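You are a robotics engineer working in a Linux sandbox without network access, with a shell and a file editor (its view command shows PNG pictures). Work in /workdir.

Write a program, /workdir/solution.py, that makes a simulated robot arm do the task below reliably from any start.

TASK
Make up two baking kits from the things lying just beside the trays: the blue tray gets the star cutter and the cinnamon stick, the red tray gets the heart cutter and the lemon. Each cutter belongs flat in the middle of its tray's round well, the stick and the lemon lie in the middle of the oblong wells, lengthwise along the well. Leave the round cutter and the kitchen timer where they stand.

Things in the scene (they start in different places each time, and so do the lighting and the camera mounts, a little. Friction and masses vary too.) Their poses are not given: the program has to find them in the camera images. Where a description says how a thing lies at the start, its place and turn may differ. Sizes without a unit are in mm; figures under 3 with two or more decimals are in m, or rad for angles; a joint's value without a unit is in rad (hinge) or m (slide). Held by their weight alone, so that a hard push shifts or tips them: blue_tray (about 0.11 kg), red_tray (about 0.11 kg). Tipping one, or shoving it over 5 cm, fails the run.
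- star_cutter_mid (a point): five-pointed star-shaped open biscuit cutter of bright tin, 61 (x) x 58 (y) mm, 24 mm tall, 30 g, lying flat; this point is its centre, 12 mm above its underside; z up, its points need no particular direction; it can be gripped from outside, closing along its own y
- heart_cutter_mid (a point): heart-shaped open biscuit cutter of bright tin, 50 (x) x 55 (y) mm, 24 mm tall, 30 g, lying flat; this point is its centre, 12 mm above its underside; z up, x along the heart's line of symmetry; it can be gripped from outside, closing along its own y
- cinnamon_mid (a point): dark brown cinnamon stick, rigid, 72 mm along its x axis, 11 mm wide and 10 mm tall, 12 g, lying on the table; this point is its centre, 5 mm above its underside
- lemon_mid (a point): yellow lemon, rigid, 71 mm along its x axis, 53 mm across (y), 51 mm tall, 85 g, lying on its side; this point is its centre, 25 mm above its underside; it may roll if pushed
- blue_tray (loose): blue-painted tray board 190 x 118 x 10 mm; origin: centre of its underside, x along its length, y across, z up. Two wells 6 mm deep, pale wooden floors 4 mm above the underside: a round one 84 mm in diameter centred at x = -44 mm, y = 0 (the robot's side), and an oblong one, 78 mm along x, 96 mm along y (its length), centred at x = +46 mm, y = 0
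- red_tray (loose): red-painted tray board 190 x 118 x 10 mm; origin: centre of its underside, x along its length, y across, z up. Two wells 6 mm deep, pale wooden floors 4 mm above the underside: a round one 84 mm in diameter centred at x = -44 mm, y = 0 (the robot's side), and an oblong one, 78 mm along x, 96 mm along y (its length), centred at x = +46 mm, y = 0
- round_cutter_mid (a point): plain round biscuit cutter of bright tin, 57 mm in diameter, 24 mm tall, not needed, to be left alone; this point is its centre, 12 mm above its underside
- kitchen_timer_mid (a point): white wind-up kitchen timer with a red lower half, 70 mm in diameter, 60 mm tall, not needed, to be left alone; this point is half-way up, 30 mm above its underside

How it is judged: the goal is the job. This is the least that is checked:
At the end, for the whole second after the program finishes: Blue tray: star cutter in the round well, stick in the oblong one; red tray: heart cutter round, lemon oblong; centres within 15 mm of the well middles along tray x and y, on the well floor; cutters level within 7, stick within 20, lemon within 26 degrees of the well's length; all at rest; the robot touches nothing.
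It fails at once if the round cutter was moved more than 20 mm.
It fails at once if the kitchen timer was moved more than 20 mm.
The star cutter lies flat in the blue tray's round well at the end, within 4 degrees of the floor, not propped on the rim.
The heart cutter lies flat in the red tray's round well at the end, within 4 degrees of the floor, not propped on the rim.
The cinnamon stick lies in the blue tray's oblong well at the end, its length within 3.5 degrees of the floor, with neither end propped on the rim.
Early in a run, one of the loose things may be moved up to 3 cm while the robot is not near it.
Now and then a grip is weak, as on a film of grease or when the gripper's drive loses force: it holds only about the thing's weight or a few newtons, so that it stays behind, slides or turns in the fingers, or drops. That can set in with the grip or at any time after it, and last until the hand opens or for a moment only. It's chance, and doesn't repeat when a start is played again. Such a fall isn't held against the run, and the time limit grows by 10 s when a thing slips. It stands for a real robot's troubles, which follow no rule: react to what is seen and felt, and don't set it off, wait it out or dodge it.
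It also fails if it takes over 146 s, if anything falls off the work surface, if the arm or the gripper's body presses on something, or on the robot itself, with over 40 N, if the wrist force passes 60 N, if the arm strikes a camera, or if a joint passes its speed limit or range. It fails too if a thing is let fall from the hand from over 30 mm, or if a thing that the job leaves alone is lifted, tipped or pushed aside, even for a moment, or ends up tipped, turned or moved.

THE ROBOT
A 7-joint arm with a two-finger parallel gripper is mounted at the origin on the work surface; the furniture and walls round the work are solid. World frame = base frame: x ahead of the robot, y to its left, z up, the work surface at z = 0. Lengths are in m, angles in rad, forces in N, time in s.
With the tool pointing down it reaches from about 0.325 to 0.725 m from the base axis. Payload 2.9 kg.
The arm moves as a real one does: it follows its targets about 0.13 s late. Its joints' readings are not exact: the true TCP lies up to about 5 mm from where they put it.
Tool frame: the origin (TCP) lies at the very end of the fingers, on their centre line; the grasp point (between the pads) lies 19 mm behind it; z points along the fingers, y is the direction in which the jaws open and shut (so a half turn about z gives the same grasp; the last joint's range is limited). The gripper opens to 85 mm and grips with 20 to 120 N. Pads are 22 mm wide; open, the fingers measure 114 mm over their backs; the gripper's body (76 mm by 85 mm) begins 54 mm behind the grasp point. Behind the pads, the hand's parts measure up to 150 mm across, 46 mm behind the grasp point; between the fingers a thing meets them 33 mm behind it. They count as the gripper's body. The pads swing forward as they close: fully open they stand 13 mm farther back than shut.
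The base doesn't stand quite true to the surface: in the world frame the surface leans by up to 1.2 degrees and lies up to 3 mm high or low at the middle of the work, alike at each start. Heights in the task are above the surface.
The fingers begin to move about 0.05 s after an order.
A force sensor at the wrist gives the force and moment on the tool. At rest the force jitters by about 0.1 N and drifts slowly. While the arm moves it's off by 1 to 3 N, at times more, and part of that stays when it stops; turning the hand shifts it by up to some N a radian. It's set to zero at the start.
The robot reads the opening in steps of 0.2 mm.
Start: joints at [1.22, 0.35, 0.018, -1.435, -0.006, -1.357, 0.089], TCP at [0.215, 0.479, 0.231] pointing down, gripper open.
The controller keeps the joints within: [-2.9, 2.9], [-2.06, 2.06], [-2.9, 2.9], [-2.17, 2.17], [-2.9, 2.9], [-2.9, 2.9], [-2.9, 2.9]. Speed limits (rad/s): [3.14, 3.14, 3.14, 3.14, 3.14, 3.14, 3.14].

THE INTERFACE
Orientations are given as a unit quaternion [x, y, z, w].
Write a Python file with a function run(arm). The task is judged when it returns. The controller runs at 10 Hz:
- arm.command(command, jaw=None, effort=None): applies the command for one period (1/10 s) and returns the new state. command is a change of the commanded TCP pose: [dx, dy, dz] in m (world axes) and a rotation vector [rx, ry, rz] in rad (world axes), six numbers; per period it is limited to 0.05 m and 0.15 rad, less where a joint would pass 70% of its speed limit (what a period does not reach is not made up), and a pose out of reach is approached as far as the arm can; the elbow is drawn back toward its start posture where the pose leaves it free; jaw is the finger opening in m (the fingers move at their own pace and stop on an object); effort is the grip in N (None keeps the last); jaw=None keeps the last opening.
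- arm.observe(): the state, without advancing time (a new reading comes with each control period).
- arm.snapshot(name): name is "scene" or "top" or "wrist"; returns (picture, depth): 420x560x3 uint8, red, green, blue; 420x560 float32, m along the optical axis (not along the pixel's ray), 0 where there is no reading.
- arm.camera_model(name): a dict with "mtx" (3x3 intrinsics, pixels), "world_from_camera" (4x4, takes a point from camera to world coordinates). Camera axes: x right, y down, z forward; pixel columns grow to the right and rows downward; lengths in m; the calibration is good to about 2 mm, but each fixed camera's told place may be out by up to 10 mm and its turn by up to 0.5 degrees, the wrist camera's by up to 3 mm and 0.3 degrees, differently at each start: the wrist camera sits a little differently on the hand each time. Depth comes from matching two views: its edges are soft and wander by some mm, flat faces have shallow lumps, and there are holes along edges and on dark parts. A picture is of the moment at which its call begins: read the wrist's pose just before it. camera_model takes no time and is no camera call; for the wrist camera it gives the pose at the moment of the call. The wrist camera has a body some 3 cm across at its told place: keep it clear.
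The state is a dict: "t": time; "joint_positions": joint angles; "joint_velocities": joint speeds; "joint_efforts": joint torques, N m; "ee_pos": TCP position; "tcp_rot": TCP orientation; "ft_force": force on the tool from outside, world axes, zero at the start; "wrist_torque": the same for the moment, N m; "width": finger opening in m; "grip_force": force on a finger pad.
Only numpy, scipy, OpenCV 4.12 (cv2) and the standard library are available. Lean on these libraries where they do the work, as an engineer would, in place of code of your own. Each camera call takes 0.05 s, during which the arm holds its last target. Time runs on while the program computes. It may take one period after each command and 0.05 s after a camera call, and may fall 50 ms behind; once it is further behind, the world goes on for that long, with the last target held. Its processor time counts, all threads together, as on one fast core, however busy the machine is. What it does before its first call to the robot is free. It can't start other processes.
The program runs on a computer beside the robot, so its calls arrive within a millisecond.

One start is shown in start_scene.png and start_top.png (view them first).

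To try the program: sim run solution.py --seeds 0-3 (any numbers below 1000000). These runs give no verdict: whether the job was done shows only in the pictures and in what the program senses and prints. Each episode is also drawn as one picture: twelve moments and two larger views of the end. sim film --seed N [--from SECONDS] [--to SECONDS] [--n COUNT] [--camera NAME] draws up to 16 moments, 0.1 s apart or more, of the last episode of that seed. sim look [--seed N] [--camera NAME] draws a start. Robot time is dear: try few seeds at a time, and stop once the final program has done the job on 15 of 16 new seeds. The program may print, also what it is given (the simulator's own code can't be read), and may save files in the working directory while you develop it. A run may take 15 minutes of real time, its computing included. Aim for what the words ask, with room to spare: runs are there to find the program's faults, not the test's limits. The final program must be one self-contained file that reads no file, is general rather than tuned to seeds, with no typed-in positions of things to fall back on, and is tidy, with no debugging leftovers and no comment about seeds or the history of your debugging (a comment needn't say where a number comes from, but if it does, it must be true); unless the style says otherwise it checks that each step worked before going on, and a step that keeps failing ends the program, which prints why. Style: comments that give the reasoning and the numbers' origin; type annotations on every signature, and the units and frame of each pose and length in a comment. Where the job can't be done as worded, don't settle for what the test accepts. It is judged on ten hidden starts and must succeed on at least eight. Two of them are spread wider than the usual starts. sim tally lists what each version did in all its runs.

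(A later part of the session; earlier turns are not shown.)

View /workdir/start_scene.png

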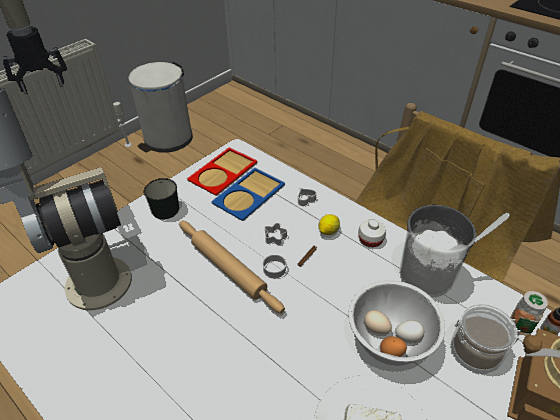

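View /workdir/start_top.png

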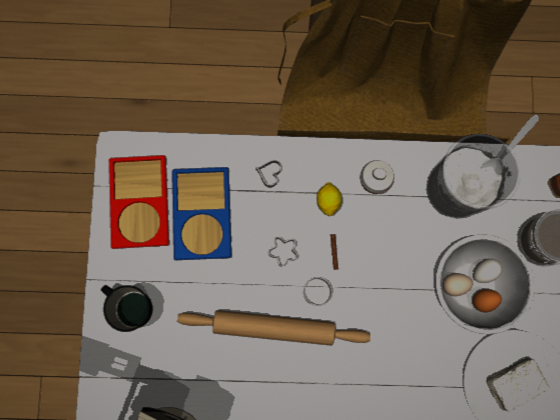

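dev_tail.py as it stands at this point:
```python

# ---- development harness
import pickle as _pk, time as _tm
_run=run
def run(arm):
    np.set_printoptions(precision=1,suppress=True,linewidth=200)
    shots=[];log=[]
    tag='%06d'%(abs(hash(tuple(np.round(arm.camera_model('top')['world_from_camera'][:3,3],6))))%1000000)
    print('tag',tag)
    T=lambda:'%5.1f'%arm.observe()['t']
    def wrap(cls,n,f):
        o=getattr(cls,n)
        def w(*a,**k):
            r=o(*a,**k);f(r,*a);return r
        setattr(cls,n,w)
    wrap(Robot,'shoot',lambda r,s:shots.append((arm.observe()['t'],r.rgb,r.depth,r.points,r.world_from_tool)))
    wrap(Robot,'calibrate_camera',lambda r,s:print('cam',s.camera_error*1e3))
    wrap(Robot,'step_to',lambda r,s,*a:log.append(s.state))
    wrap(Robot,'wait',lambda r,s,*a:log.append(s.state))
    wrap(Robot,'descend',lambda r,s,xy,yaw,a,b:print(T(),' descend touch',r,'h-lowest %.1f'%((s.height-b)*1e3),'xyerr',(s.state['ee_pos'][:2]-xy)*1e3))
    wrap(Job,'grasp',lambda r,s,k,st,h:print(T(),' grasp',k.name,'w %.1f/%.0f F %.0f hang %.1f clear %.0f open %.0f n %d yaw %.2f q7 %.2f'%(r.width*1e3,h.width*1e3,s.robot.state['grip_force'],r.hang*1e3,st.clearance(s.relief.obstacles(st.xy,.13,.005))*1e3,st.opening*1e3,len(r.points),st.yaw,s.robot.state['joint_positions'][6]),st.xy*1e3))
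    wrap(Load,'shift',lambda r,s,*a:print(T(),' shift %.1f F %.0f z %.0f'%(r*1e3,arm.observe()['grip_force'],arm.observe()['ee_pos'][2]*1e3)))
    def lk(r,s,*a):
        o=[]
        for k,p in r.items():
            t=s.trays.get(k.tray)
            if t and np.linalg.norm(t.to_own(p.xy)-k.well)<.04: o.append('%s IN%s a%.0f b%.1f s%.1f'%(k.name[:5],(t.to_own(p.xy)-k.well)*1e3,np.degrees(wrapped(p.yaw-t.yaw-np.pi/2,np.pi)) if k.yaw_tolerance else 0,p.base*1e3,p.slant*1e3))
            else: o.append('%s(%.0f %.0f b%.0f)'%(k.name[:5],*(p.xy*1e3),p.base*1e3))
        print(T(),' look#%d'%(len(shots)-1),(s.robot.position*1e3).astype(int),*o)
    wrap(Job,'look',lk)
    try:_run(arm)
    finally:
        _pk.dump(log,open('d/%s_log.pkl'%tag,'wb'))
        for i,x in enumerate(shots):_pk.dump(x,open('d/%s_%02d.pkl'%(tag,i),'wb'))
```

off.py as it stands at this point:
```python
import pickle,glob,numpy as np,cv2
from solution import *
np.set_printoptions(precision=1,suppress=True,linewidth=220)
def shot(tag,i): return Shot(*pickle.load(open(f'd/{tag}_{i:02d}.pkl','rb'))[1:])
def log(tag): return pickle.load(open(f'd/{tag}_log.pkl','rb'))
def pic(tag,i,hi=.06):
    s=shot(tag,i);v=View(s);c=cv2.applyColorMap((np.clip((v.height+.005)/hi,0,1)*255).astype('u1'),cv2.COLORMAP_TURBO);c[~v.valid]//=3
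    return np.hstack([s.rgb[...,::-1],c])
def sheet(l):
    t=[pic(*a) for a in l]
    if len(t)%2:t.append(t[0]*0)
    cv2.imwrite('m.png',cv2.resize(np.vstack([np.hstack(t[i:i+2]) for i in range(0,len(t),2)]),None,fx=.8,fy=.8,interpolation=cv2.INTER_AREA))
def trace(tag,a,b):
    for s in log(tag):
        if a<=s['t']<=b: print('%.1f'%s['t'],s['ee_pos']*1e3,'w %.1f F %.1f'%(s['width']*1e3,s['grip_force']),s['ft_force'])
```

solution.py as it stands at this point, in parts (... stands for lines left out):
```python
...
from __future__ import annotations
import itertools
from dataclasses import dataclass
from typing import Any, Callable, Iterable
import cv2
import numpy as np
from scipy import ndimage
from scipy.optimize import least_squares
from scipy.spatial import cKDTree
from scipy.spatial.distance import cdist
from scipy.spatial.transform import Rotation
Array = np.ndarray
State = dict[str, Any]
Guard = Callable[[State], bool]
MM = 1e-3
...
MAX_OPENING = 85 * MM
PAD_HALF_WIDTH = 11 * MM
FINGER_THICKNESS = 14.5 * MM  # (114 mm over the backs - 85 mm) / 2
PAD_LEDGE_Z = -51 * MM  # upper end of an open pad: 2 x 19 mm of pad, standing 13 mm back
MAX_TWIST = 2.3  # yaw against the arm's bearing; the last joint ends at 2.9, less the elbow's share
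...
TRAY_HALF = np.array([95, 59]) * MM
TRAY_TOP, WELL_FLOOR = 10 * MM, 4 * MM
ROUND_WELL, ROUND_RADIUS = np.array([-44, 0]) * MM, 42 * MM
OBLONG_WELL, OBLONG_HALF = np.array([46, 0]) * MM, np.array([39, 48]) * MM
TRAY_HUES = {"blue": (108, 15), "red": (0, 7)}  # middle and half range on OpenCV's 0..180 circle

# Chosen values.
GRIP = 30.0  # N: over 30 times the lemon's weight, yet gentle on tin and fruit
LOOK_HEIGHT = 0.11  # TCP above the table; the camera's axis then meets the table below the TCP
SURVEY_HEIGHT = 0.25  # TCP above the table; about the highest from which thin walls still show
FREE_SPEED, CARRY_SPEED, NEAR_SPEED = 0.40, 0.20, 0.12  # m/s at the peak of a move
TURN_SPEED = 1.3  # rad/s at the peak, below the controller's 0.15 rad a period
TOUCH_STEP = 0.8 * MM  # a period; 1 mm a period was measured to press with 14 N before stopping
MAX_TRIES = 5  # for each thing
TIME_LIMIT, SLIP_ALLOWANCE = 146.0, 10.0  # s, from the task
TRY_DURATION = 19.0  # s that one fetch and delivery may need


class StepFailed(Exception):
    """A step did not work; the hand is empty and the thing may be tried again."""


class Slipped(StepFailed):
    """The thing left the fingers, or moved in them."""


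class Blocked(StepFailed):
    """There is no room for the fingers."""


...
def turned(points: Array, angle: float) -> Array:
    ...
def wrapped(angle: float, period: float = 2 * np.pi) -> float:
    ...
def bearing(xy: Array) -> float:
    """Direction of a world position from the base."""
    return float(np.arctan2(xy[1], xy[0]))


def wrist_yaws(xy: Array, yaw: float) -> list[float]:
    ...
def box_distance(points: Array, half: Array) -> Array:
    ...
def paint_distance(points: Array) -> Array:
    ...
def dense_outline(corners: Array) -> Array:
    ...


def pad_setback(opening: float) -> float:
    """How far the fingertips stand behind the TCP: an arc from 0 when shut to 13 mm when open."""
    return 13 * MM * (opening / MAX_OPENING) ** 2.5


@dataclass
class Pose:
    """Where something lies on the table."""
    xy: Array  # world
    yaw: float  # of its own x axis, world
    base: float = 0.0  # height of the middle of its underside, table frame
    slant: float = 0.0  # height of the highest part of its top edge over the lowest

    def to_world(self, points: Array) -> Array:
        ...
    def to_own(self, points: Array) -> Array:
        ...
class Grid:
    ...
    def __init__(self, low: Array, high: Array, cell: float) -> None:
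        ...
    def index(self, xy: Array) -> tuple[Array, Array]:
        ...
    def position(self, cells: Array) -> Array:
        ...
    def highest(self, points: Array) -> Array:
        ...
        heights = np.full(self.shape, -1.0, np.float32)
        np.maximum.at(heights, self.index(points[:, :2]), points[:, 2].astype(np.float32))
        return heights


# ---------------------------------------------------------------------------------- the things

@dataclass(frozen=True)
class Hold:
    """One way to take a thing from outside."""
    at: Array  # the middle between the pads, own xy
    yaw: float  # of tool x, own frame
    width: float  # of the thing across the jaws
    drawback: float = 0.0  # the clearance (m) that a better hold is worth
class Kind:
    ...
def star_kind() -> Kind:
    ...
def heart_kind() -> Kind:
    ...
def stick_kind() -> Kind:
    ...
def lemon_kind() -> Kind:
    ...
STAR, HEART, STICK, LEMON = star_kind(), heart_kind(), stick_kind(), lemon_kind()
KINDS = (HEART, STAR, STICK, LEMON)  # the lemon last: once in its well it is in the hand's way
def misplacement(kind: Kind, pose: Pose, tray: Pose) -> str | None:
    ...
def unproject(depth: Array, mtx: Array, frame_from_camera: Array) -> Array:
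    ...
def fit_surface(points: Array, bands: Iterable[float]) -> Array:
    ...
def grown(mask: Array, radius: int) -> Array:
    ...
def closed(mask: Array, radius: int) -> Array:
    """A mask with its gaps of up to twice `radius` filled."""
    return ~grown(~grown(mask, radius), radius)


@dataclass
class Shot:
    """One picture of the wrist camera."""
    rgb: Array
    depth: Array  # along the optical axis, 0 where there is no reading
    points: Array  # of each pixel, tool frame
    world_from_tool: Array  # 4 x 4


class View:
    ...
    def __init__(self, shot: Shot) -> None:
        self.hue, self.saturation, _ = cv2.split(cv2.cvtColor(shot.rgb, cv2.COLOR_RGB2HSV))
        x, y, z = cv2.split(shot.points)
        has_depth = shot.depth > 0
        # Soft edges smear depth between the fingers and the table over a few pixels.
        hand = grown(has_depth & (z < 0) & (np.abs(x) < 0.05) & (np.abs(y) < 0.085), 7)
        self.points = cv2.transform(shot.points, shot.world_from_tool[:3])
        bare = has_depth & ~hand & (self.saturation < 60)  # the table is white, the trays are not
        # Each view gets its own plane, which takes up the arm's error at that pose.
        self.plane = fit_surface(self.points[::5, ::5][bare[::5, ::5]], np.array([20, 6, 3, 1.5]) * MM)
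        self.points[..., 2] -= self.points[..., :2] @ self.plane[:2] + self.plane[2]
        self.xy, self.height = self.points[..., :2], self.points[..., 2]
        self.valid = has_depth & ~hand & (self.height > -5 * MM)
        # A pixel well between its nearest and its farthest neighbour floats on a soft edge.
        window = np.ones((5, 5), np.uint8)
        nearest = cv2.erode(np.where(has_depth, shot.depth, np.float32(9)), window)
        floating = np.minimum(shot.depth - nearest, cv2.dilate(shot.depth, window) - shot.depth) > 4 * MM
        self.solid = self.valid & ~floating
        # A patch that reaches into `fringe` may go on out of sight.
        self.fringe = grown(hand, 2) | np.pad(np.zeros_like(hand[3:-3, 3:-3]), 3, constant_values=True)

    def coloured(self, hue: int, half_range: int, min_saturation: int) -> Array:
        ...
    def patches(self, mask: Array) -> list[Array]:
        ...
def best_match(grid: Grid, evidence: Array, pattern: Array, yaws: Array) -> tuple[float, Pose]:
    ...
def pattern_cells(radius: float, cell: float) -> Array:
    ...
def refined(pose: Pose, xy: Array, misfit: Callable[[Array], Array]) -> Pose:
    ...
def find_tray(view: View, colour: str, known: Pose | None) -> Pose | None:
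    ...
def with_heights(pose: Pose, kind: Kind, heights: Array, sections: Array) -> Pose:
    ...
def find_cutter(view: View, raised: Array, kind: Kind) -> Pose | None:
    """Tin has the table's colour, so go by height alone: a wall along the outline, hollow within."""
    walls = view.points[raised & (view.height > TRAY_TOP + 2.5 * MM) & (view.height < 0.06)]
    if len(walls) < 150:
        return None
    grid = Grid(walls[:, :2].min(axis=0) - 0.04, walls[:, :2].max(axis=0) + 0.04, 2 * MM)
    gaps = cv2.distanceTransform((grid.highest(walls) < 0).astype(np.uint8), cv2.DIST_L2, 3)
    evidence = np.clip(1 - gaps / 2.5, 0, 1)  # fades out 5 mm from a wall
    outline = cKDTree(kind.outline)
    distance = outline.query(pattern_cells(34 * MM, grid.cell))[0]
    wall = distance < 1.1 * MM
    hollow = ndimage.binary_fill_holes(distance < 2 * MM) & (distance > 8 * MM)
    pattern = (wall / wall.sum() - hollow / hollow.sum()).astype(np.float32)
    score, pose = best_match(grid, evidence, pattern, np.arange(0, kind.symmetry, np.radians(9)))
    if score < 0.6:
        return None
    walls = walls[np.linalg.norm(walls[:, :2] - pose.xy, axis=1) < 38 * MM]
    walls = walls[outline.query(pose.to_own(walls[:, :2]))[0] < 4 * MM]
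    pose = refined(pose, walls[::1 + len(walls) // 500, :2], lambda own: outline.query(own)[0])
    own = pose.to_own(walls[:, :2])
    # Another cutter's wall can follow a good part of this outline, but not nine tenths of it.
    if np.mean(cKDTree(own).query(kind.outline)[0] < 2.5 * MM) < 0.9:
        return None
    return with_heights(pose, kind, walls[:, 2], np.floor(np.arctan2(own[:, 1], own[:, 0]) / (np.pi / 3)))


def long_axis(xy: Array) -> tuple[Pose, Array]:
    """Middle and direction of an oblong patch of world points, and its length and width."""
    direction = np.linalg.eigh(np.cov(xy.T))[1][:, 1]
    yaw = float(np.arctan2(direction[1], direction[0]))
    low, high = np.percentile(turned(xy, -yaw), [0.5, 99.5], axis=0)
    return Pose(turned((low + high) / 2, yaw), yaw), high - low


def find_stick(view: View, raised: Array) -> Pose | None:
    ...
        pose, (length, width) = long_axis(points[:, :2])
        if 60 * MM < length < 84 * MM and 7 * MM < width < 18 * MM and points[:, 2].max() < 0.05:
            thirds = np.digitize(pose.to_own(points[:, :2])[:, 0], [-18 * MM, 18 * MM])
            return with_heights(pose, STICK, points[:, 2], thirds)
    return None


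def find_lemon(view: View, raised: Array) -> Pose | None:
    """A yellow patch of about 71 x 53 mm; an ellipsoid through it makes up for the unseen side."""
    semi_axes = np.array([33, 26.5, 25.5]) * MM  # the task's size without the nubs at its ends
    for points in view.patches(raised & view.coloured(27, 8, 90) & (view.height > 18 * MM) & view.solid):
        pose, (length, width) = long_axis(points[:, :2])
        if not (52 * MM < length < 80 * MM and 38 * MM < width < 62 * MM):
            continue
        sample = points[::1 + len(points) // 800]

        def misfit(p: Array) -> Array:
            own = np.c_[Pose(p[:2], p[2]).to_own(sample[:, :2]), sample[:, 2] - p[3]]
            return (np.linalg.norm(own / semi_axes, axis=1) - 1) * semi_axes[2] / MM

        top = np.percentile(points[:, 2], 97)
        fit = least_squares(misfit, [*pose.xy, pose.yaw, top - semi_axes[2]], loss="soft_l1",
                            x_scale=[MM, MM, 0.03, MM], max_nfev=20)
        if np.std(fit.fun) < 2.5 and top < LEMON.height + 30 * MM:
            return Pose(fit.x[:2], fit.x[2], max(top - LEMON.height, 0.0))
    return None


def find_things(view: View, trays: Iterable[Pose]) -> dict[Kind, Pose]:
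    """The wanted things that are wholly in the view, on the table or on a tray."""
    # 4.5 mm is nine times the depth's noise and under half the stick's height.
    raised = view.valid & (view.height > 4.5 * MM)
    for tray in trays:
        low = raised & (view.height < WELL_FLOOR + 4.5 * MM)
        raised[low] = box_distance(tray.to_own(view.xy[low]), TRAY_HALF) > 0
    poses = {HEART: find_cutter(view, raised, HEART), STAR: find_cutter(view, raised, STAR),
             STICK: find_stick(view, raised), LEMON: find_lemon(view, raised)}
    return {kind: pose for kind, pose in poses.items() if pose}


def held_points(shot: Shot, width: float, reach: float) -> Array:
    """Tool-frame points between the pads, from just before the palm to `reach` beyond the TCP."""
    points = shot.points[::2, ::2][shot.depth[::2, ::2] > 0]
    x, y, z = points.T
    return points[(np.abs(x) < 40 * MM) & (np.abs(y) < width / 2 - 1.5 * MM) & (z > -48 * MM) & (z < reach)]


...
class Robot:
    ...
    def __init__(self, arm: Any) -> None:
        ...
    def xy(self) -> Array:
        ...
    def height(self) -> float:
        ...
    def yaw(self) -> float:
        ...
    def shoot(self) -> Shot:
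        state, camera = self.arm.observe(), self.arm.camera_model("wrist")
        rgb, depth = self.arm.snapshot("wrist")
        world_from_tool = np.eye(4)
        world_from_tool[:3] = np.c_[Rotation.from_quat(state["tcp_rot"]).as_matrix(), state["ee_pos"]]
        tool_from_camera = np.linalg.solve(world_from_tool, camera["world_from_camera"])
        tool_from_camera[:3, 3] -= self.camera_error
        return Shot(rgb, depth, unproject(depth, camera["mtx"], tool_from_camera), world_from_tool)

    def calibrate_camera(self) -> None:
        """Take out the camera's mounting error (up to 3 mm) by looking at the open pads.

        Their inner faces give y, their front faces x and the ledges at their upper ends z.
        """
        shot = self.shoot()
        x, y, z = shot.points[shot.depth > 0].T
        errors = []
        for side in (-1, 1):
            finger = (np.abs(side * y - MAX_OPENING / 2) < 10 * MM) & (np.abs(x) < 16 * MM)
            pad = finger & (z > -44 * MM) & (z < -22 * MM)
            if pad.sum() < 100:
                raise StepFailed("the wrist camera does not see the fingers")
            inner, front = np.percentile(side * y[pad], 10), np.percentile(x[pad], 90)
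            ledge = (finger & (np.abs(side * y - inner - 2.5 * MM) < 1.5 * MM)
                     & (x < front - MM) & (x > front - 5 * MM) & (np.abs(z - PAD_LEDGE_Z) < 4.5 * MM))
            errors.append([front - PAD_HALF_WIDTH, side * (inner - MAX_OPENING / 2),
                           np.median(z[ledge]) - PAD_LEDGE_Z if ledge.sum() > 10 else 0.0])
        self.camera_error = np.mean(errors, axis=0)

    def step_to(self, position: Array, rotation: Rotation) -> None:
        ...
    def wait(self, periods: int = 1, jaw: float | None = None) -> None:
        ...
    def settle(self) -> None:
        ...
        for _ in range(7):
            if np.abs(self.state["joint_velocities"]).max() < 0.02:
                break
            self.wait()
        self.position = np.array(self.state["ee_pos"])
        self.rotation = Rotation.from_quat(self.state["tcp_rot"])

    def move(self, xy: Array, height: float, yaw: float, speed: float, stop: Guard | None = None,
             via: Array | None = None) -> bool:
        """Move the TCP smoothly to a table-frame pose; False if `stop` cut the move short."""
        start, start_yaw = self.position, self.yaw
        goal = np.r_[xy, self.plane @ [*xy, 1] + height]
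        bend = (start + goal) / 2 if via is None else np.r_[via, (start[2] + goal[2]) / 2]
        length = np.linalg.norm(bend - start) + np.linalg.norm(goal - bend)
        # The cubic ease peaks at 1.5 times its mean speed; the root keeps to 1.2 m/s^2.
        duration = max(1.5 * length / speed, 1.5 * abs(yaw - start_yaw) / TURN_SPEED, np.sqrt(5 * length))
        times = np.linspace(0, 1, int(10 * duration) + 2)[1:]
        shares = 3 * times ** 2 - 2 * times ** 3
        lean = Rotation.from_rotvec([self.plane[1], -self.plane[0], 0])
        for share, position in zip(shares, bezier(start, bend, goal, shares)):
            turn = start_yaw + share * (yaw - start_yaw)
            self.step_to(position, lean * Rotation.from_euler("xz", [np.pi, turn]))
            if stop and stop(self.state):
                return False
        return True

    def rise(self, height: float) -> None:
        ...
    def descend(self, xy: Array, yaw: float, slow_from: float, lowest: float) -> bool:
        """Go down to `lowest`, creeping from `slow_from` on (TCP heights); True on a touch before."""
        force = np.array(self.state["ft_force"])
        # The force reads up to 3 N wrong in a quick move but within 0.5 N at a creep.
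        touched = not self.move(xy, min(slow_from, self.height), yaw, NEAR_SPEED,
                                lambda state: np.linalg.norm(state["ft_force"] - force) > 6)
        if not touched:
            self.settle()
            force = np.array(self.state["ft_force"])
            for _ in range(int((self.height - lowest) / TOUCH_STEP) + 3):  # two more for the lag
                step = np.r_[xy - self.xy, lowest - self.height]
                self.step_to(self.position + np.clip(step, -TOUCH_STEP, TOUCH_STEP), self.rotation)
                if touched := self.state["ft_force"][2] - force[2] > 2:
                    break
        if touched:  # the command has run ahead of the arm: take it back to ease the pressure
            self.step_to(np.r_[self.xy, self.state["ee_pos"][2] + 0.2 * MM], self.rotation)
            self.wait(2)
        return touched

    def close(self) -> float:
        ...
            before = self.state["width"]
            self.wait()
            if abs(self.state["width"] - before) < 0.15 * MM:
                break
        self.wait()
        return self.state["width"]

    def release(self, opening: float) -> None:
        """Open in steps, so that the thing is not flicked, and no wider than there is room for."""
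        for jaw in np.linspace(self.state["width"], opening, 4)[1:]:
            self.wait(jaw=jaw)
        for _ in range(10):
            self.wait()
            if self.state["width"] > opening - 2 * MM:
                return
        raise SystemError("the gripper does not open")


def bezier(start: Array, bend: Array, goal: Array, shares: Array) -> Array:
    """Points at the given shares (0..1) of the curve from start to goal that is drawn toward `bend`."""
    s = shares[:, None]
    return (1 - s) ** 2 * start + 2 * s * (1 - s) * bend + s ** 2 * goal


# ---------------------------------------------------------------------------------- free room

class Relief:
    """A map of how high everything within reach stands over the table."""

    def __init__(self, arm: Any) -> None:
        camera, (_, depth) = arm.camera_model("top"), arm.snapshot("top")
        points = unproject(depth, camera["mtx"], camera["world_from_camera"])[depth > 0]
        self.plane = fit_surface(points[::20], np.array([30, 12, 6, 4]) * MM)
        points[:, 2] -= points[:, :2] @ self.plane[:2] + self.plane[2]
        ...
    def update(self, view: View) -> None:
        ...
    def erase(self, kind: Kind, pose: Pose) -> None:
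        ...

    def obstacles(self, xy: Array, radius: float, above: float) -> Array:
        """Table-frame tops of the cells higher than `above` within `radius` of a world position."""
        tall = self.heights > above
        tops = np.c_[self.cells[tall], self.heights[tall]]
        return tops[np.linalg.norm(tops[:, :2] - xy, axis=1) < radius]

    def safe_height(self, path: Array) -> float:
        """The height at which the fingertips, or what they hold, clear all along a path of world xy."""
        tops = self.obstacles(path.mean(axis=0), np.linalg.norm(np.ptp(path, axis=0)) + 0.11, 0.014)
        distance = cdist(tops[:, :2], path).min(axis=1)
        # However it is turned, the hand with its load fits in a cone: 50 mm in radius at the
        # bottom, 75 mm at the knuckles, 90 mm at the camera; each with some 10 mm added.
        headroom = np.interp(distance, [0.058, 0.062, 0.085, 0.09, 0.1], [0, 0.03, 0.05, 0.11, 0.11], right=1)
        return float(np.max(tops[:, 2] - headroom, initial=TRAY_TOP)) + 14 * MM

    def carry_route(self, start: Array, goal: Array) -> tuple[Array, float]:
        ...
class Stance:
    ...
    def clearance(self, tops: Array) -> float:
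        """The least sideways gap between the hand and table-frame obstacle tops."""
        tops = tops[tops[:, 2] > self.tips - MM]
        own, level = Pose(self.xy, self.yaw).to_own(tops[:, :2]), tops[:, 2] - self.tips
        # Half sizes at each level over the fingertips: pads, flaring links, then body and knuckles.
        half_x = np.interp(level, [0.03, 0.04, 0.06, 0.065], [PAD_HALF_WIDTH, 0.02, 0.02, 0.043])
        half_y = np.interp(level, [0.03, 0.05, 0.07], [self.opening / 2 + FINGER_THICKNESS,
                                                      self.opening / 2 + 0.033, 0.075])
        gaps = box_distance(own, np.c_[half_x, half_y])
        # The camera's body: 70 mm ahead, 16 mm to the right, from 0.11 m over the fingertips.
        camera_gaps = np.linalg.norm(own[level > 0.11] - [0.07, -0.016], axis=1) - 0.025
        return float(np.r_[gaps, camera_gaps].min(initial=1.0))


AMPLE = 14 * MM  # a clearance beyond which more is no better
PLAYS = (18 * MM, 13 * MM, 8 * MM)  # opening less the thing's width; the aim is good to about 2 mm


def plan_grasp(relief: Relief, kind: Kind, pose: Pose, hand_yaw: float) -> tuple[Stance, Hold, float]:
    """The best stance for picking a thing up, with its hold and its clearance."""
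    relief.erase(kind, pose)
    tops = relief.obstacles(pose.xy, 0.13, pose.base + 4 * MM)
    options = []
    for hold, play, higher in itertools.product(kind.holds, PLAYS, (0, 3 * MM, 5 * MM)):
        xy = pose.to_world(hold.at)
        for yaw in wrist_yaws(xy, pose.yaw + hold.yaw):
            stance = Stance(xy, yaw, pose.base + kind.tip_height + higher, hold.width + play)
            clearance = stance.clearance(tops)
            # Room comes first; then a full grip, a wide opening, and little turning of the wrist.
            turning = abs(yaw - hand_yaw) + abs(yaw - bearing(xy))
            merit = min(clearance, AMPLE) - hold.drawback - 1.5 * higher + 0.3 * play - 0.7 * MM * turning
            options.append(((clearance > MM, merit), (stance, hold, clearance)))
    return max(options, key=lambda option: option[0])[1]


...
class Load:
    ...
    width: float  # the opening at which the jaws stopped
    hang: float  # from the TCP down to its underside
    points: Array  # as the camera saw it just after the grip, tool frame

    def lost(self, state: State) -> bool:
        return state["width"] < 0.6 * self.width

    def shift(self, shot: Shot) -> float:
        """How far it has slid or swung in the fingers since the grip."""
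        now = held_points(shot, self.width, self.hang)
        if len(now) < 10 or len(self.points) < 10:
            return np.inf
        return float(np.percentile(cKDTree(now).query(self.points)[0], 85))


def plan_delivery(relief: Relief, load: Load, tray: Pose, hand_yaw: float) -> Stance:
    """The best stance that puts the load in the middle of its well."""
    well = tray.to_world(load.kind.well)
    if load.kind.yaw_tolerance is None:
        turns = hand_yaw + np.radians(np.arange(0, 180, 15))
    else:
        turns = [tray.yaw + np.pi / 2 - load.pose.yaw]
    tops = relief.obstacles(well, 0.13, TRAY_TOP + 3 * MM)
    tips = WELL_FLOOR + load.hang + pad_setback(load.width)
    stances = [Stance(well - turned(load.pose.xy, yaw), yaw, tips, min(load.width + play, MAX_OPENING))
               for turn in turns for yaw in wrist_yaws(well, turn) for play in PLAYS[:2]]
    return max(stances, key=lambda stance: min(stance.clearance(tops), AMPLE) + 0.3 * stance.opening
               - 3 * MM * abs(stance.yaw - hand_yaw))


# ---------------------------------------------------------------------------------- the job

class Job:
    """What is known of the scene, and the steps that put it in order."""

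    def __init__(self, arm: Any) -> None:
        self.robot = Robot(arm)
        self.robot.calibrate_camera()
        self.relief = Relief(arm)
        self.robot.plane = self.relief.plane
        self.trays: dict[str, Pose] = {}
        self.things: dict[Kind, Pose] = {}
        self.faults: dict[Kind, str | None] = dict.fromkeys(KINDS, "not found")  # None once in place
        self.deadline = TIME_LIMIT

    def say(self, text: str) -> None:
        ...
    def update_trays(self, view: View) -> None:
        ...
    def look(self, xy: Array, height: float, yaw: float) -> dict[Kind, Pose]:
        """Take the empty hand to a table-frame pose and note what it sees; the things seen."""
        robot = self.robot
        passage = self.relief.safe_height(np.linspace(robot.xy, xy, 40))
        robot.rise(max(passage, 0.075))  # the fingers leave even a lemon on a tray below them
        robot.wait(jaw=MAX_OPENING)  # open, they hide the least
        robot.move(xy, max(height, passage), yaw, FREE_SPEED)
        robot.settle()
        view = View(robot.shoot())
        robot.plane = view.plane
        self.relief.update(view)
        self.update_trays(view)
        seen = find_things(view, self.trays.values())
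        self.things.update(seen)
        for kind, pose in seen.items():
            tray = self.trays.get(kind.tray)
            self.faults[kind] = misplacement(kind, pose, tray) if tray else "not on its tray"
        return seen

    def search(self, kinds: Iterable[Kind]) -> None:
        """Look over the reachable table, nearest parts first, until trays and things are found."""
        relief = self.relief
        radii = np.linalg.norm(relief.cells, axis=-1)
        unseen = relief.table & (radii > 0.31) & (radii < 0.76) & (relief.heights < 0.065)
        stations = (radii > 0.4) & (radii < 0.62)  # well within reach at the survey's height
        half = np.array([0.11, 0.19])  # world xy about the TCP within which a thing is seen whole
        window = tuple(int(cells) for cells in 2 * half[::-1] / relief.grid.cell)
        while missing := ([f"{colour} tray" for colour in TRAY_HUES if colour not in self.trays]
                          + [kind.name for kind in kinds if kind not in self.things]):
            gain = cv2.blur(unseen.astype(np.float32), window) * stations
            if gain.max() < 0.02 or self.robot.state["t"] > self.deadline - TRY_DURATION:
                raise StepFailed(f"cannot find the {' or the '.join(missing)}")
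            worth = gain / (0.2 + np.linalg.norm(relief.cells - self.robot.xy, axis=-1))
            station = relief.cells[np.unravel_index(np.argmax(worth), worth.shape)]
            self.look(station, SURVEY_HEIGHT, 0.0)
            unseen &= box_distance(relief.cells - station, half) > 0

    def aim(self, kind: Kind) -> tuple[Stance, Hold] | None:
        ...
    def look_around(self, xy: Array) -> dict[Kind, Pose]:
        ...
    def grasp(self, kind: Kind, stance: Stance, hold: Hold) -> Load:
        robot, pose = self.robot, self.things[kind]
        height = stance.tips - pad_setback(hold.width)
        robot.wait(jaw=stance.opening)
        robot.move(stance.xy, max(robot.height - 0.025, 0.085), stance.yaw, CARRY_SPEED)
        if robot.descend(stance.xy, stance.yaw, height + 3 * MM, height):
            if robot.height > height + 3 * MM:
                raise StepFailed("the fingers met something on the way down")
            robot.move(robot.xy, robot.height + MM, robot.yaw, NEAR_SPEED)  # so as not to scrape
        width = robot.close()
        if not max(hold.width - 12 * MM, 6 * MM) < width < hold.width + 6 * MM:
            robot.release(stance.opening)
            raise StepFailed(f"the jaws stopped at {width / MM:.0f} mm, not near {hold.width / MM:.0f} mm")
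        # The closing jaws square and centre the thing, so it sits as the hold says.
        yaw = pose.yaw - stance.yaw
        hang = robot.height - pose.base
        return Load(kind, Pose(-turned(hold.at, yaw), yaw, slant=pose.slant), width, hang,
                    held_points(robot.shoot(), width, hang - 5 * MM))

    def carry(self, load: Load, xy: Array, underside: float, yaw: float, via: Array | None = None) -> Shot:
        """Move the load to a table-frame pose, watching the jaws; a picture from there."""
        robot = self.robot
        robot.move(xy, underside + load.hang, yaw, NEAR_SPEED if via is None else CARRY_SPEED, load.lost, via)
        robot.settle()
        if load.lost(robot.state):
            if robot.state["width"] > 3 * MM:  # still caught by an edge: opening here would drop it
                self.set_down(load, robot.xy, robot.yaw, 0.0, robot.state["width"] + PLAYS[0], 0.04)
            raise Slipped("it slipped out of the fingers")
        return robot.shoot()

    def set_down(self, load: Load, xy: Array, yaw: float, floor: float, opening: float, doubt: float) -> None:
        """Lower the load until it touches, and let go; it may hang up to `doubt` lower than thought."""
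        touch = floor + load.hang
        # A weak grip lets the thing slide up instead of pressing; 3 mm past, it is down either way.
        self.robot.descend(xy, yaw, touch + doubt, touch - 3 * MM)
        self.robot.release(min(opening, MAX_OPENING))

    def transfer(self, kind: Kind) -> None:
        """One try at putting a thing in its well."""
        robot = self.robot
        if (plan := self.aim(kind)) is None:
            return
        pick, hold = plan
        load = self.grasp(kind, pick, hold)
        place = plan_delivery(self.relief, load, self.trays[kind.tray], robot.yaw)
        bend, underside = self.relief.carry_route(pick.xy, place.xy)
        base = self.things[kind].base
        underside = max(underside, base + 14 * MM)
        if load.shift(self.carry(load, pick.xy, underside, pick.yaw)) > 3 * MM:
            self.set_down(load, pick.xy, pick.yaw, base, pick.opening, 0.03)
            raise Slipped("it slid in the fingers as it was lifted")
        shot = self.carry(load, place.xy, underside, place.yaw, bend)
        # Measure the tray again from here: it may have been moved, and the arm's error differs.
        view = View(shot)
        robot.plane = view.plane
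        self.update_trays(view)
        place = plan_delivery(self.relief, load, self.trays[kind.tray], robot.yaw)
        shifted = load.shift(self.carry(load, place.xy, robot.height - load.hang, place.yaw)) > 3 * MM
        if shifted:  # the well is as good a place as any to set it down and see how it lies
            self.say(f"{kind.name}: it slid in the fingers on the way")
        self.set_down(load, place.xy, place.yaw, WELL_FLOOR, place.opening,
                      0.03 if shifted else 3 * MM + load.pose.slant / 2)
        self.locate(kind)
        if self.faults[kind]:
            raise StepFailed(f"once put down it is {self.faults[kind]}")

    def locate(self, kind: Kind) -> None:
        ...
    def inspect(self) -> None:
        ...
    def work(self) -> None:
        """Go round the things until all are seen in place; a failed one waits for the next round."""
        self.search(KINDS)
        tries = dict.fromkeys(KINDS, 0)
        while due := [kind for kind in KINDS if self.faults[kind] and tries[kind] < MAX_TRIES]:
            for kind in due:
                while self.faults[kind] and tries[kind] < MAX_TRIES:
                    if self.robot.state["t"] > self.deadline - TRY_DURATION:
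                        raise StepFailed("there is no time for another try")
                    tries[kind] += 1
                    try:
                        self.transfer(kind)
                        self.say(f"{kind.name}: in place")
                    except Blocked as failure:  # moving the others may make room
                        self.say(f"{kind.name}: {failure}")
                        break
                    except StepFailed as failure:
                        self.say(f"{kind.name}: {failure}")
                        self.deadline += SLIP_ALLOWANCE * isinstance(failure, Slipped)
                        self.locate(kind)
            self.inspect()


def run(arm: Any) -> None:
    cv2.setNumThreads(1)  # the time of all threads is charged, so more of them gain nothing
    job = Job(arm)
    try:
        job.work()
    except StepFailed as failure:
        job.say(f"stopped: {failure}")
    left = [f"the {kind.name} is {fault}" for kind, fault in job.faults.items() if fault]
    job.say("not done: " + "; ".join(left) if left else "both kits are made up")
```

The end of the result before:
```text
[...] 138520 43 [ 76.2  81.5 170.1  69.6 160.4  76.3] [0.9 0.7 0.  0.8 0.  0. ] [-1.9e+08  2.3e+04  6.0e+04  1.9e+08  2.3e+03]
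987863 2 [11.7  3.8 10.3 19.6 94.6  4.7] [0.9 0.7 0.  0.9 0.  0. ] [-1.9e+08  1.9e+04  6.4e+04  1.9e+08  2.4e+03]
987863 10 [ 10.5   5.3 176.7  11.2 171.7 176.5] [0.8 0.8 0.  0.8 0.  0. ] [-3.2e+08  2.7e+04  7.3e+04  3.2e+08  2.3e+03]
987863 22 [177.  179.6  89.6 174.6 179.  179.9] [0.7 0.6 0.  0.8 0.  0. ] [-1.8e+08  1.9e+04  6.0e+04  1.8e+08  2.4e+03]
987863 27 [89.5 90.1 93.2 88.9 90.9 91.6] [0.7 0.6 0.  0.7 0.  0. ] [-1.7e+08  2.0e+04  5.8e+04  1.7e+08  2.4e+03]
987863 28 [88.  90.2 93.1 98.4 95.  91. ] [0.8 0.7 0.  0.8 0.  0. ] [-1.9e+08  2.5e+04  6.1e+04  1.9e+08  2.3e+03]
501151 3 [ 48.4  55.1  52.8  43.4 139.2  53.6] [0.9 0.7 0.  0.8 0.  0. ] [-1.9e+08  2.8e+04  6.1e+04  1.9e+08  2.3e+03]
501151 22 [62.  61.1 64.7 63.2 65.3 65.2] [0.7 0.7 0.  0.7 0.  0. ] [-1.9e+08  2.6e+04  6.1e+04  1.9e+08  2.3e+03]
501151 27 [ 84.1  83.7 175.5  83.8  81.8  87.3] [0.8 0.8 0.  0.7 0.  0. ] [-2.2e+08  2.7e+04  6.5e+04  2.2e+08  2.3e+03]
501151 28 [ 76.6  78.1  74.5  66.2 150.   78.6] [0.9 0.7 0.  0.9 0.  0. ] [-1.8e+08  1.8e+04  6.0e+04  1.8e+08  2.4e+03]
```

```bash
cd /workdir; cat > p1.py <<'E'
s=open('solution.py').read()
def rep(a,b):
    global s
    assert s.count(a)==1,(s.count(a),a)
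    s=s.replace(a,b)
def span(a,b,new):
    global s
    assert s.count(a)==1,a
    i=s.index(a);j=s.index(b,i);s=s[:i]+new+s[j:]

# --- seeing
rep('''    world_from_tool: Array  # 4 x 4
''','''    world_from_tool: Array  # 4 x 4
    eye: Array  # the camera's place, tool frame
''')
rep('''        self.xy, self.height = self.points[..., :2], self.points[..., 2]
''','''        self.xy, self.height = self.points[..., :2], self.points[..., 2]
        self.eye = shot.world_from_tool[:3] @ [*shot.eye, 1]
        self.eye[2] -= self.plane @ [*self.eye[:2], 1]
''')
rep('''so go by height alone: a wall along the outline, hollow within."""''','''so go by height alone: a thin wall along the outline."""''')
rep('''walls[:, :2].min(axis=0) - 0.04, walls[:, :2].max(axis=0) + 0.04''','''walls[:, :2].min(axis=0) - 0.05, walls[:, :2].max(axis=0) + 0.05''')
span('''    distance = outline.query(pattern_cells(34''','''    score, pose = best''','''    distance = outline.query(pattern_cells(42 * MM, grid.cell))[0]
    within = ndimage.binary_fill_holes(distance < 2 * MM)
    wall, hollow = distance < 1.1 * MM, within & (distance > 8 * MM)
    around = ~within & (distance > 8 * MM) & (distance < 12 * MM)
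    pattern = (wall / wall.sum() - hollow / hollow.sum() - around / around.sum()).astype(np.float32)
''')
span('''def find_lemon(''','''def find_things''','''def find_lemon(view: View) -> Pose | None:
    """A yellow patch of about 71 x 53 mm; an ellipsoid through it makes up for the unseen side."""
    semi_axes = np.array([30, 26.5, 25.5]) * MM  # the task's size without the nubs at its ends
    for points in view.patches(view.coloured(27, 8, 90) & (view.height > TRAY_TOP + 5 * MM)):
        top = np.percentile(points[:, 2], 97)
        # Its direction shows best in the silhouette, cast along the rays onto the level of its
        # axis. A slanted view stretches that by the lemon's height, which is taken out again.
        rays = points - view.eye
        slopes = rays[:, :2] / rays[:, 2:]
        silhouette = view.eye[:2] + slopes * (top - semi_axes[2] - view.eye[2])
        stretch = slopes.mean(axis=0) * semi_axes[2] / 2
        spreads, axes = np.linalg.eigh(np.cov(silhouette.T) - np.outer(stretch, stretch))
        width, length = 4 * np.sqrt(np.abs(spreads))  # an ellipse spans four standard deviations
        if not (54 * MM < length < 80 * MM and 42 * MM < width < 60 * MM and 44 * MM < top < 80 * MM):
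            continue
        yaw = bearing(axes[:, 1])
        dome = points[points[:, 2] > top - 20 * MM][::5]

        def misfit(middle: Array) -> Array:
            own = np.c_[Pose(middle[:2], yaw).to_own(dome[:, :2]), dome[:, 2] - middle[2]]
            return (np.linalg.norm(own / semi_axes, axis=1) - 1) * semi_axes[2] / MM

        fit = least_squares(misfit, [*silhouette.mean(axis=0), top - semi_axes[2]], loss="soft_l1",
                            x_scale=MM, max_nfev=20)
        if np.std(fit.fun) < 2.5:  # mm; the lemon was measured to fit within 1
            return Pose(fit.x[:2], yaw, max(top - LEMON.height, 0.0))
    return None


''')
rep('LEMON: find_lemon(view, raised)','LEMON: find_lemon(view)')
rep('''"""Direction of a world position from the base."""''','''"""Direction of a plane vector; for a world position, as seen from the base."""''')
rep('''    direction = np.linalg.eigh(np.cov(xy.T))[1][:, 1]
    yaw = float(np.arctan2(direction[1], direction[0]))
''','''    yaw = bearing(np.linalg.eigh(np.cov(xy.T))[1][:, 1])
''')
rep('''    points = shot.points[::2, ::2][shot.depth[::2, ::2] > 0]
''','''    points = shot.points[shot.depth > 0]
''')
rep('''        return Shot(rgb, depth, unproject(depth, camera["mtx"], tool_from_camera), world_from_tool)
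''','''        points = unproject(depth, camera["mtx"], tool_from_camera)
        return Shot(rgb, depth, points, world_from_tool, tool_from_camera[:3, 3])
''')

# --- motion
span('''    def move(self''','''    def rise(''','''    def follow(self, route: Array, speed: float, stop: Guard | None = None) -> bool:
        """Move the TCP smoothly through table-frame rows (x, y, height, yaw); False if `stop` cut it short."""
        route = np.vstack([[*self.xy, self.height, self.yaw], route])
        legs = np.diff(route, axis=0)
        lengths = np.linalg.norm(legs[:, :3], axis=1)
        schedule = np.r_[0, np.cumsum(np.maximum(lengths / speed, np.abs(legs[:, 3]) / TURN_SPEED))]
        # The cubic ease peaks at 1.5 times its mean speed; the root keeps to 1.2 m/s^2.
        duration = max(1.5 * schedule[-1], np.sqrt(5 * lengths.sum()))
        lean = Rotation.from_rotvec([self.plane[1], -self.plane[0], 0])
        for time in np.linspace(0, 1, int(10 * duration) + 2)[1:]:
            eased = (3 * time ** 2 - 2 * time ** 3) * schedule[-1]
            x, y, height, yaw = (np.interp(eased, schedule, column) for column in route.T)
            self.step_to(np.array([x, y, self.plane @ [x, y, 1] + height]),
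                         lean * Rotation.from_euler("xz", [np.pi, yaw]))
            if stop and stop(self.state):
                return False
        return True

    def move(self, xy: Array, height: float, yaw: float, speed: float, stop: Guard | None = None) -> bool:
        """Move the TCP straight to a table-frame pose; False if `stop` cut it short."""
        return self.follow(np.array([[*xy, height, yaw]]), speed, stop)

''')
span('''        force = np.array(self.state["ft_force"])
        # The force reads''','''            for _ in range(int((self.height''','''        free = np.array(self.state["ft_force"])

        def bumped(state: State) -> bool:
            return np.linalg.norm(state["ft_force"] - free) > 5.5  # it reads up to 3 N wrong in motion

        touched = not self.move(xy, min(slow_from, self.height), yaw, NEAR_SPEED, bumped)
        if not touched:
            self.settle()
            touched = bumped(self.state)
        if not touched:
            force = np.array(self.state["ft_force"])
''')
rep('''force[2] > 2:
''','''force[2] > 2:  # 0.5 N of noise at a creep
''')
rep('''        raise SystemError("the gripper does not open")''','''        raise GaveUp("the gripper does not open")''')
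span('''def bezier(''','''# ---------------------------------------------------------------------------------- free room''','')
rep('''class StepFailed(Exception):''','''class GaveUp(Exception):
    """The job cannot go on."""


class StepFailed(Exception):''')
rep('raise StepFailed("the wrist camera does not see the fingers")','raise GaveUp("the wrist camera does not see the fingers")')
rep('raise StepFailed("there is no time for another try")','raise GaveUp("there is no time for another try")')

# --- free room
rep('''class Relief:
''','''@dataclass
class Block:
    """An upright box that moves with the hand, in the frame under the TCP with x along tool x."""
    middle: Array
    half: Array
    level: float  # of its underside over the fingertips

    def gaps(self, points: Array) -> Array:
        return box_distance(points - self.middle, self.half)


def hand_blocks(opening: float) -> list[Block]:
    """The room the hand takes, from the robot's description and the wrist camera's view of it."""
    centre = np.zeros(2)
    return [Block(centre, np.array([PAD_HALF_WIDTH, opening / 2 + FINGER_THICKNESS]), 0.0),  # fingers
            Block(centre, np.array([0.02, opening / 2 + 0.022]), 0.03),  # lower links
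            Block(centre, np.array([0.02, opening / 2 + 0.033]), 0.04),  # upper links
            Block(centre, np.array([0.02, 0.075]), 0.062 - pad_setback(opening)),  # knuckles
            Block(centre, np.array([0.04, 0.043]), 0.06),  # body
            Block(np.array([0.055, -0.016]), np.array([0.04, 0.025]), 0.11)]  # camera, with 10 mm extra


class Relief:
''')
span('''    def safe_height(''','''@dataclass
class Stance''','''    def safe_heights(self, path: Array, blocks: list[Block]) -> Array:
        """The fingertip height at which the blocks pass safely, for each world row (x, y, yaw)."""
        span = np.linalg.norm(np.ptp(path[:, :2], axis=0))
        tops = self.obstacles(path[:, :2].mean(axis=0), span + 0.13, TRAY_TOP + 3 * MM)
        heights = []
        for (x, y, yaw), near in zip(path, cdist(path[:, :2], tops[:, :2]) < 0.12):
            own = Pose(np.array([x, y]), yaw).to_own(tops[near, :2])
            heights.append(max(tops[near, 2][block.gaps(own) < AMPLE].max(initial=TRAY_TOP) - block.level
                               for block in blocks))
        return np.array(heights) + AMPLE

    def carry_path(self, start: Array, goal: Array) -> Array:
        """A gentle curve of world xy along which to carry something.

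        Whatever falls should fall onto bare table, so the path goes round other things, and keeps
        from the table's edge, where a short detour allows.
        """
        room = cv2.distanceTransform((self.heights < 0.016).astype(np.uint8), cv2.DIST_L2, 3) * self.grid.cell
        room = np.minimum(room, self.inland)
        s = np.linspace(0, 1, 40)[:, None]
        paths = []
        for share, aside in itertools.product((0.5, 0.1, 0.9), np.linspace(-1, 1, 21)):
            bend = start + share * (goal - start) + aside * turned(goal - start, np.pi / 2)
            path = (1 - s) ** 2 * start + 2 * s * (1 - s) * bend + s ** 2 * goal
            radii = np.hypot(*path.T)
            if radii.min() < min(0.34, *radii[[0, -1]] - 0.01) or radii.max() > max(0.7, *radii[[0, -1]]):
                continue  # beyond the arm's reach
            # Nothing at 80 mm from a thing, 1 at 50 mm, and steeply more once the load is over it.
            crowding = (np.maximum(0.08 - room[self.grid.index(path[1:])], 0) / 0.03) ** 2
            paths.append((np.linalg.norm(np.diff(path, axis=0), axis=1) @ (1 + 2 * crowding), path))
        return min(paths, key=lambda option: option[0])[1]


''')
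span('''        tops = tops[tops[:, 2] > self.tips - MM]''','''def plan_grasp''','''        own, level = Pose(self.xy, self.yaw).to_own(tops[:, :2]), tops[:, 2] - self.tips
        return min(block.gaps(own[level > block.level - MM]).min(initial=1.0)
                   for block in hand_blocks(self.opening))


''')
rep('''MAX_TRIES = 5''','''AMPLE = 14 * MM  # a clearance beyond which more is no better: twice the views' disagreement
PLAYS = (18 * MM, 13 * MM, 8 * MM)  # opening less the thing's width; the aim is good to about 2 mm
MAX_TRIES = 5''')
rep('''TURN_SPEED = 1.3  #''','''TURN_SPEED = 1.2  #''')
span('''    def shift(self''','''def plan_delivery''','''    def shifted(self, shot: Shot, state: State) -> bool:
        """Whether it has slid or turned in the fingers since the grip."""
        now = held_points(shot, self.width, self.hang)
        if abs(state["width"] - self.width) > 1.5 * MM or min(len(now), len(self.points)) < 20:
            return True
        # Two pictures of a firmly held thing were measured to differ by about 1 mm.
        return np.percentile(cKDTree(now).query(self.points[::4])[0], 85) > 3 * MM

    def blocks(self) -> list[Block]:
        """The room that the hand and the thing take together."""
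        outline = self.pose.to_world(self.kind.outline)
        low, high = outline.min(axis=0), outline.max(axis=0)
        thing = Block((low + high) / 2, (high - low) / 2, -self.hang - pad_setback(self.width))
        return [thing, *hand_blocks(self.width)]


''')
rep('''# ---------------------------------------------------------------------------------- the job
''','''def plan_carry(relief: Relief, load: Load, xy: Array, yaw: float, goal: Stance) -> Array:
    """Table-frame rows (x, y, TCP height, yaw) to above the goal, low so that any fall is short."""
    path = relief.carry_path(xy, goal.xy)
    yaws = np.linspace(yaw, goal.yaw, len(path))
    heights = relief.safe_heights(np.c_[path, yaws], load.blocks()) - pad_setback(load.width)
    # A running maximum and then a running mean turn steps into ramps that never cut below them.
    heights = ndimage.uniform_filter1d(ndimage.maximum_filter1d(heights, 9), 9)
    return np.c_[path, heights, yaws]


# ---------------------------------------------------------------------------------- the job
''')

# --- job
rep('''        passage = self.relief.safe_height(np.linspace(robot.xy, xy, 40))
''','''        path = np.linspace([*robot.xy, robot.yaw], [*xy, yaw], 30)
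        passage = self.relief.safe_heights(path, hand_blocks(MAX_OPENING)).max()
''')
span('''            gain = cv2.blur(unseen''','''            station = relief''','''            useful = stations & (cv2.blur(unseen.astype(np.float32), window) > 0.02)
            if not useful.any() or self.robot.state["t"] > self.deadline - TRY_DURATION:
                raise GaveUp(f"cannot find the {' or the '.join(missing)}")
            # The things lie beside the trays, so the table counts for less the farther it is from them.
            focus = np.mean([tray.xy for tray in self.trays.values()] or [self.robot.xy], axis=0)
            promise = unseen * np.exp(-np.linalg.norm(relief.cells - focus, axis=-1) / 0.15)
            worth = cv2.blur(promise, window) * useful
''')
span('''        width = robot.close()
''','''    def set_down''','''        width = robot.close()
        shot = robot.shoot()
        robot.wait()
        if not max(hold.width - 12 * MM, 6 * MM) < width < hold.width + 6 * MM or not robot.grips_firmly():
            felt = f"{width / MM:.0f} mm and {robot.state['grip_force']:.0f} N"
            robot.release(stance.opening)
            raise StepFailed(f"the grip is {felt}, not about {hold.width / MM:.0f} mm and {GRIP:.0f} N")
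        # The closing jaws square and centre the thing, so it sits as the hold says.
        yaw = pose.yaw - stance.yaw
        hang = robot.height - pose.base
        return Load(kind, Pose(-turned(hold.at, yaw), yaw, slant=pose.slant), width, hang,
                    held_points(shot, width, hang - 5 * MM))

    def carry(self, load: Load, route: Array, speed: float) -> Shot:
        """Take the load along table-frame rows (x, y, height, yaw), watching the jaws; a picture at the end."""
        robot = self.robot
        robot.follow(route, speed, load.lost)
        robot.settle()
        if load.lost(robot.state):
            if robot.close() > 3 * MM:  # still caught by an edge: opening here would drop it
                self.set_down(load, robot.xy, robot.yaw, 0.0, robot.state["width"] + PLAYS[0], 0.04)
            raise Slipped("it slipped out of the fingers")
        return robot.shoot()

''')
rep('''    def release(self''','''    def grips_firmly(self) -> bool:
        return self.state["grip_force"] > GRIP / 2

    def release(self''')
span('''        bend, underside =''','''        # Measure the tray again''','''        route = plan_carry(self.relief, load, pick.xy, pick.yaw, place)
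        base = self.things[kind].base
        route[:, 2] = np.maximum(route[:, 2], base + load.hang + AMPLE)
        # Lift it straight up first: a grip that gives can then be taken anew where the thing lay.
        if load.shifted(self.carry(load, route[:1], NEAR_SPEED), robot.state) or not robot.grips_firmly():
            self.set_down(load, pick.xy, pick.yaw, base, pick.opening, SLIDE)
            raise StepFailed("the grip gave as it was lifted")
        shot = self.carry(load, route, CARRY_SPEED)
''')
span('''        shifted = load.shift(''','''        if shifted:''','''        route = plan_carry(self.relief, load, robot.xy, robot.yaw, place)
        shifted = load.shifted(self.carry(load, route, NEAR_SPEED), robot.state)
''')
rep('0.03 if shifted else 3 * MM +','SLIDE if shifted else 5 * MM +')
rep('''MAX_TRIES = 5''','''SLIDE = 25 * MM  # how much lower a thing may hang once it has slid or swung in the fingers
MAX_TRIES = 5''')
span('''    job = Job(arm)
''','''    left = [''','''    job = Job(arm)
    try:
        job.work()
    except (GaveUp, StepFailed) as failure:
        job.say(f"stopped: {failure}")
''')
rep('''        self.robot.calibrate_camera()
''','')
rep('''        self.search(KINDS)
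''','''        self.robot.calibrate_camera()
        self.search(KINDS)
''')
rep('"""The thing left the fingers, or moved in them."""','"""The thing left the fingers."""')
open('solution.py','w').write(s)

s=open('dev_tail.py').read()
rep("r.points,r.world_from_tool)","r.points,r.world_from_tool,r.eye)")
span("    wrap(Load,'shift'","    def lk","    wrap(Load,'shifted',lambda r,s,*a:print(T(),' shifted',r,'F %.0f w %.1f z %.0f'%(arm.observe()['grip_force'],arm.observe()['width']*1e3,arm.observe()['ee_pos'][2]*1e3)))\n")
open('dev_tail.py','w').write(s)
s=open('off.py').read()
rep("Shot(*pickle.load(open(f'd/{tag}_{i:02d}.pkl','rb'))[1:])","Shot(*(pickle.load(open(f'd/{tag}_{i:02d}.pkl','rb'))+(np.array([.0699,.0161,-.1426]),))[1:6])")
open('off.py','w').write(s)
E
python3 p1.py && cat > a4.py <<'E'
from off import *
import solution as S,sys
sc=[];bm=S.best_match
def b(*a):
    r=bm(*a);sc.append(r[0]);return r
S.best_match=b
for tag in sys.argv[1:]:
    trays={}
    for i in range(1,len(glob.glob(f'd/{tag}_[0-9]*'))):
        s=shot(tag,i)
        if s.world_from_tool[2,3]<.1:continue
        v=View(s)
        for c in TRAY_HUES:
            if t:=find_tray(v,c,trays.get(c)):trays[c]=t
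        sc.clear();f=find_things(v,trays.values())
        print(tag,i,'z%d'%(s.world_from_tool[2,3]*100),' '.join('%.2f%s'%(x,'*' if k in f else ' ') for x,k in zip(sc,(HEART,STAR))),'stick' if STICK in f else '     ','lemon %s %.0f'%(f[LEMON].xy*1e3,np.degrees(f[LEMON].yaw)%180) if LEMON in f else '')
E
python3 a4.py 651385 138520 987863 501151
```

```text
651385 1 z25 0.36  0.46        
651385 2 z25 0.76* 0.48  stick 
651385 3 z25 0.92* 0.45        lemon [ 376.6 -274.2] 147
651385 4 z25 0.22  0.19        
651385 5 z25 0.15  0.14        
651385 6 z25 0.90* 0.91* stick 
651385 7 z11 0.94* 0.55        lemon [ 376.9 -274.2] 148
651385 9 z11 0.95* 0.65        lemon [ 377. -274.] 148
651385 10 z11 0.95* 0.68*       lemon [ 376.9 -274. ] 148
651385 15 z11 0.90* 0.44        
651385 16 z15 0.37  0.91*       
651385 18 z13 0.32  0.23        
651385 19 z13 0.33  0.23        
651385 20 z13 0.32  0.23        
651385 21 z11 0.36  0.85*       
651385 22 z11 0.12  0.11  stick 
651385 27 z11 0.40  0.64* stick 
651385 28 z11 0.32  0.32        lemon [ 377.1 -273.9] 148
651385 33 z11 0.83* 0.37        lemon [ 571.6 -128.3] 84
651385 34 z25 0.92* 0.82* stick lemon [ 571.9 -128.4] 84
138520 1 z25 0.34  0.47        
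138520 2 z25 0.40  0.84* stick lemon [ 580.5 -322.1] 118
138520 3 z25 0.41  0.58        
138520 4 z11 0.17  0.16        
138520 5 z25 0.35  0.28        
138520 6 z25 0.28  0.28        
138520 7 z25 0.11  0.06        
138520 8 z25 0.97* 0.92* stick lemon [ 579.8 -322.8] 118
138520 9 z11 0.94* 0.33        
138520 10 z14 0.95* 0.74        
138520 15 z11 0.91* 0.32        
138520 16 z11 0.45  0.93*       
138520 21 z11 0.36  0.87*       
138520 22 z11 0.09  0.09  stick 
138520 27 z11 0.39  0.72* stick 
138520 28 z11 0.03  0.02        lemon [ 580.5 -322.8] 117
138520 33 z11 0.86* 0.33        lemon [490.1  90. ] 71
138520 34 z11 0.82* 0.34        lemon [490.   89.8] 71
138520 35 z11 0.92* 0.33        lemon [490.2  89.8] 71
138520 40 z11 0.84* 0.34        lemon [495.3  87.4] 85
138520 41 z25 0.86* 0.86* stick lemon [494.8  87.4] 86
138520 42 z11 0.80* 0.32        lemon [494.5  87.4] 86
138520 43 z25 0.88* 0.87* stick lemon [494.8  87.3] 85
987863 1 z24 0.65  0.26        
987863 2 z25 0.50  0.89* stick lemon [ 584.4 -233.7] 1
987863 3 z25 0.96* 0.35        
987863 4 z11 0.93* 0.87*       
987863 9 z11 0.90* 0.38        
987863 10 z11 0.49  0.90*       
987863 15 z11 0.33  0.85*       
987863 16 z11 0.31  0.35  stick 
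987863 21 z11 0.32  0.76* stick 
987863 22 z11 0.04  0.04        lemon [ 583.9 -234.1] 2
987863 27 z11 0.72* 0.32        lemon [ 471.1 -102.3] 93
987863 28 z25 0.86* 0.86* stick lemon [ 471.4 -101.8] 93
501151 1 z25 0.98* 0.33        
501151 2 z25 0.98* 0.78* stick 
501151 3 z25 0.37  0.94*       lemon [ 349.5 -305.4] 58
501151 4 z11 0.99* 0.46        
501151 9 z11 0.97* 0.34        
501151 10 z11 0.45  0.94*       
501151 15 z11 0.37  0.90*       
501151 16 z11 0.25  0.22  stick 
501151 21 z11 0.31  0.76* stick 
501151 22 z11 0.48  0.45        lemon [ 349.9 -304.9] 58
501151 27 z11 0.74* 0.32        lemon [553.4  77.9] 81
501151 28 z25 0.95* 0.82* stick lemon [553.6  76.7] 81
```

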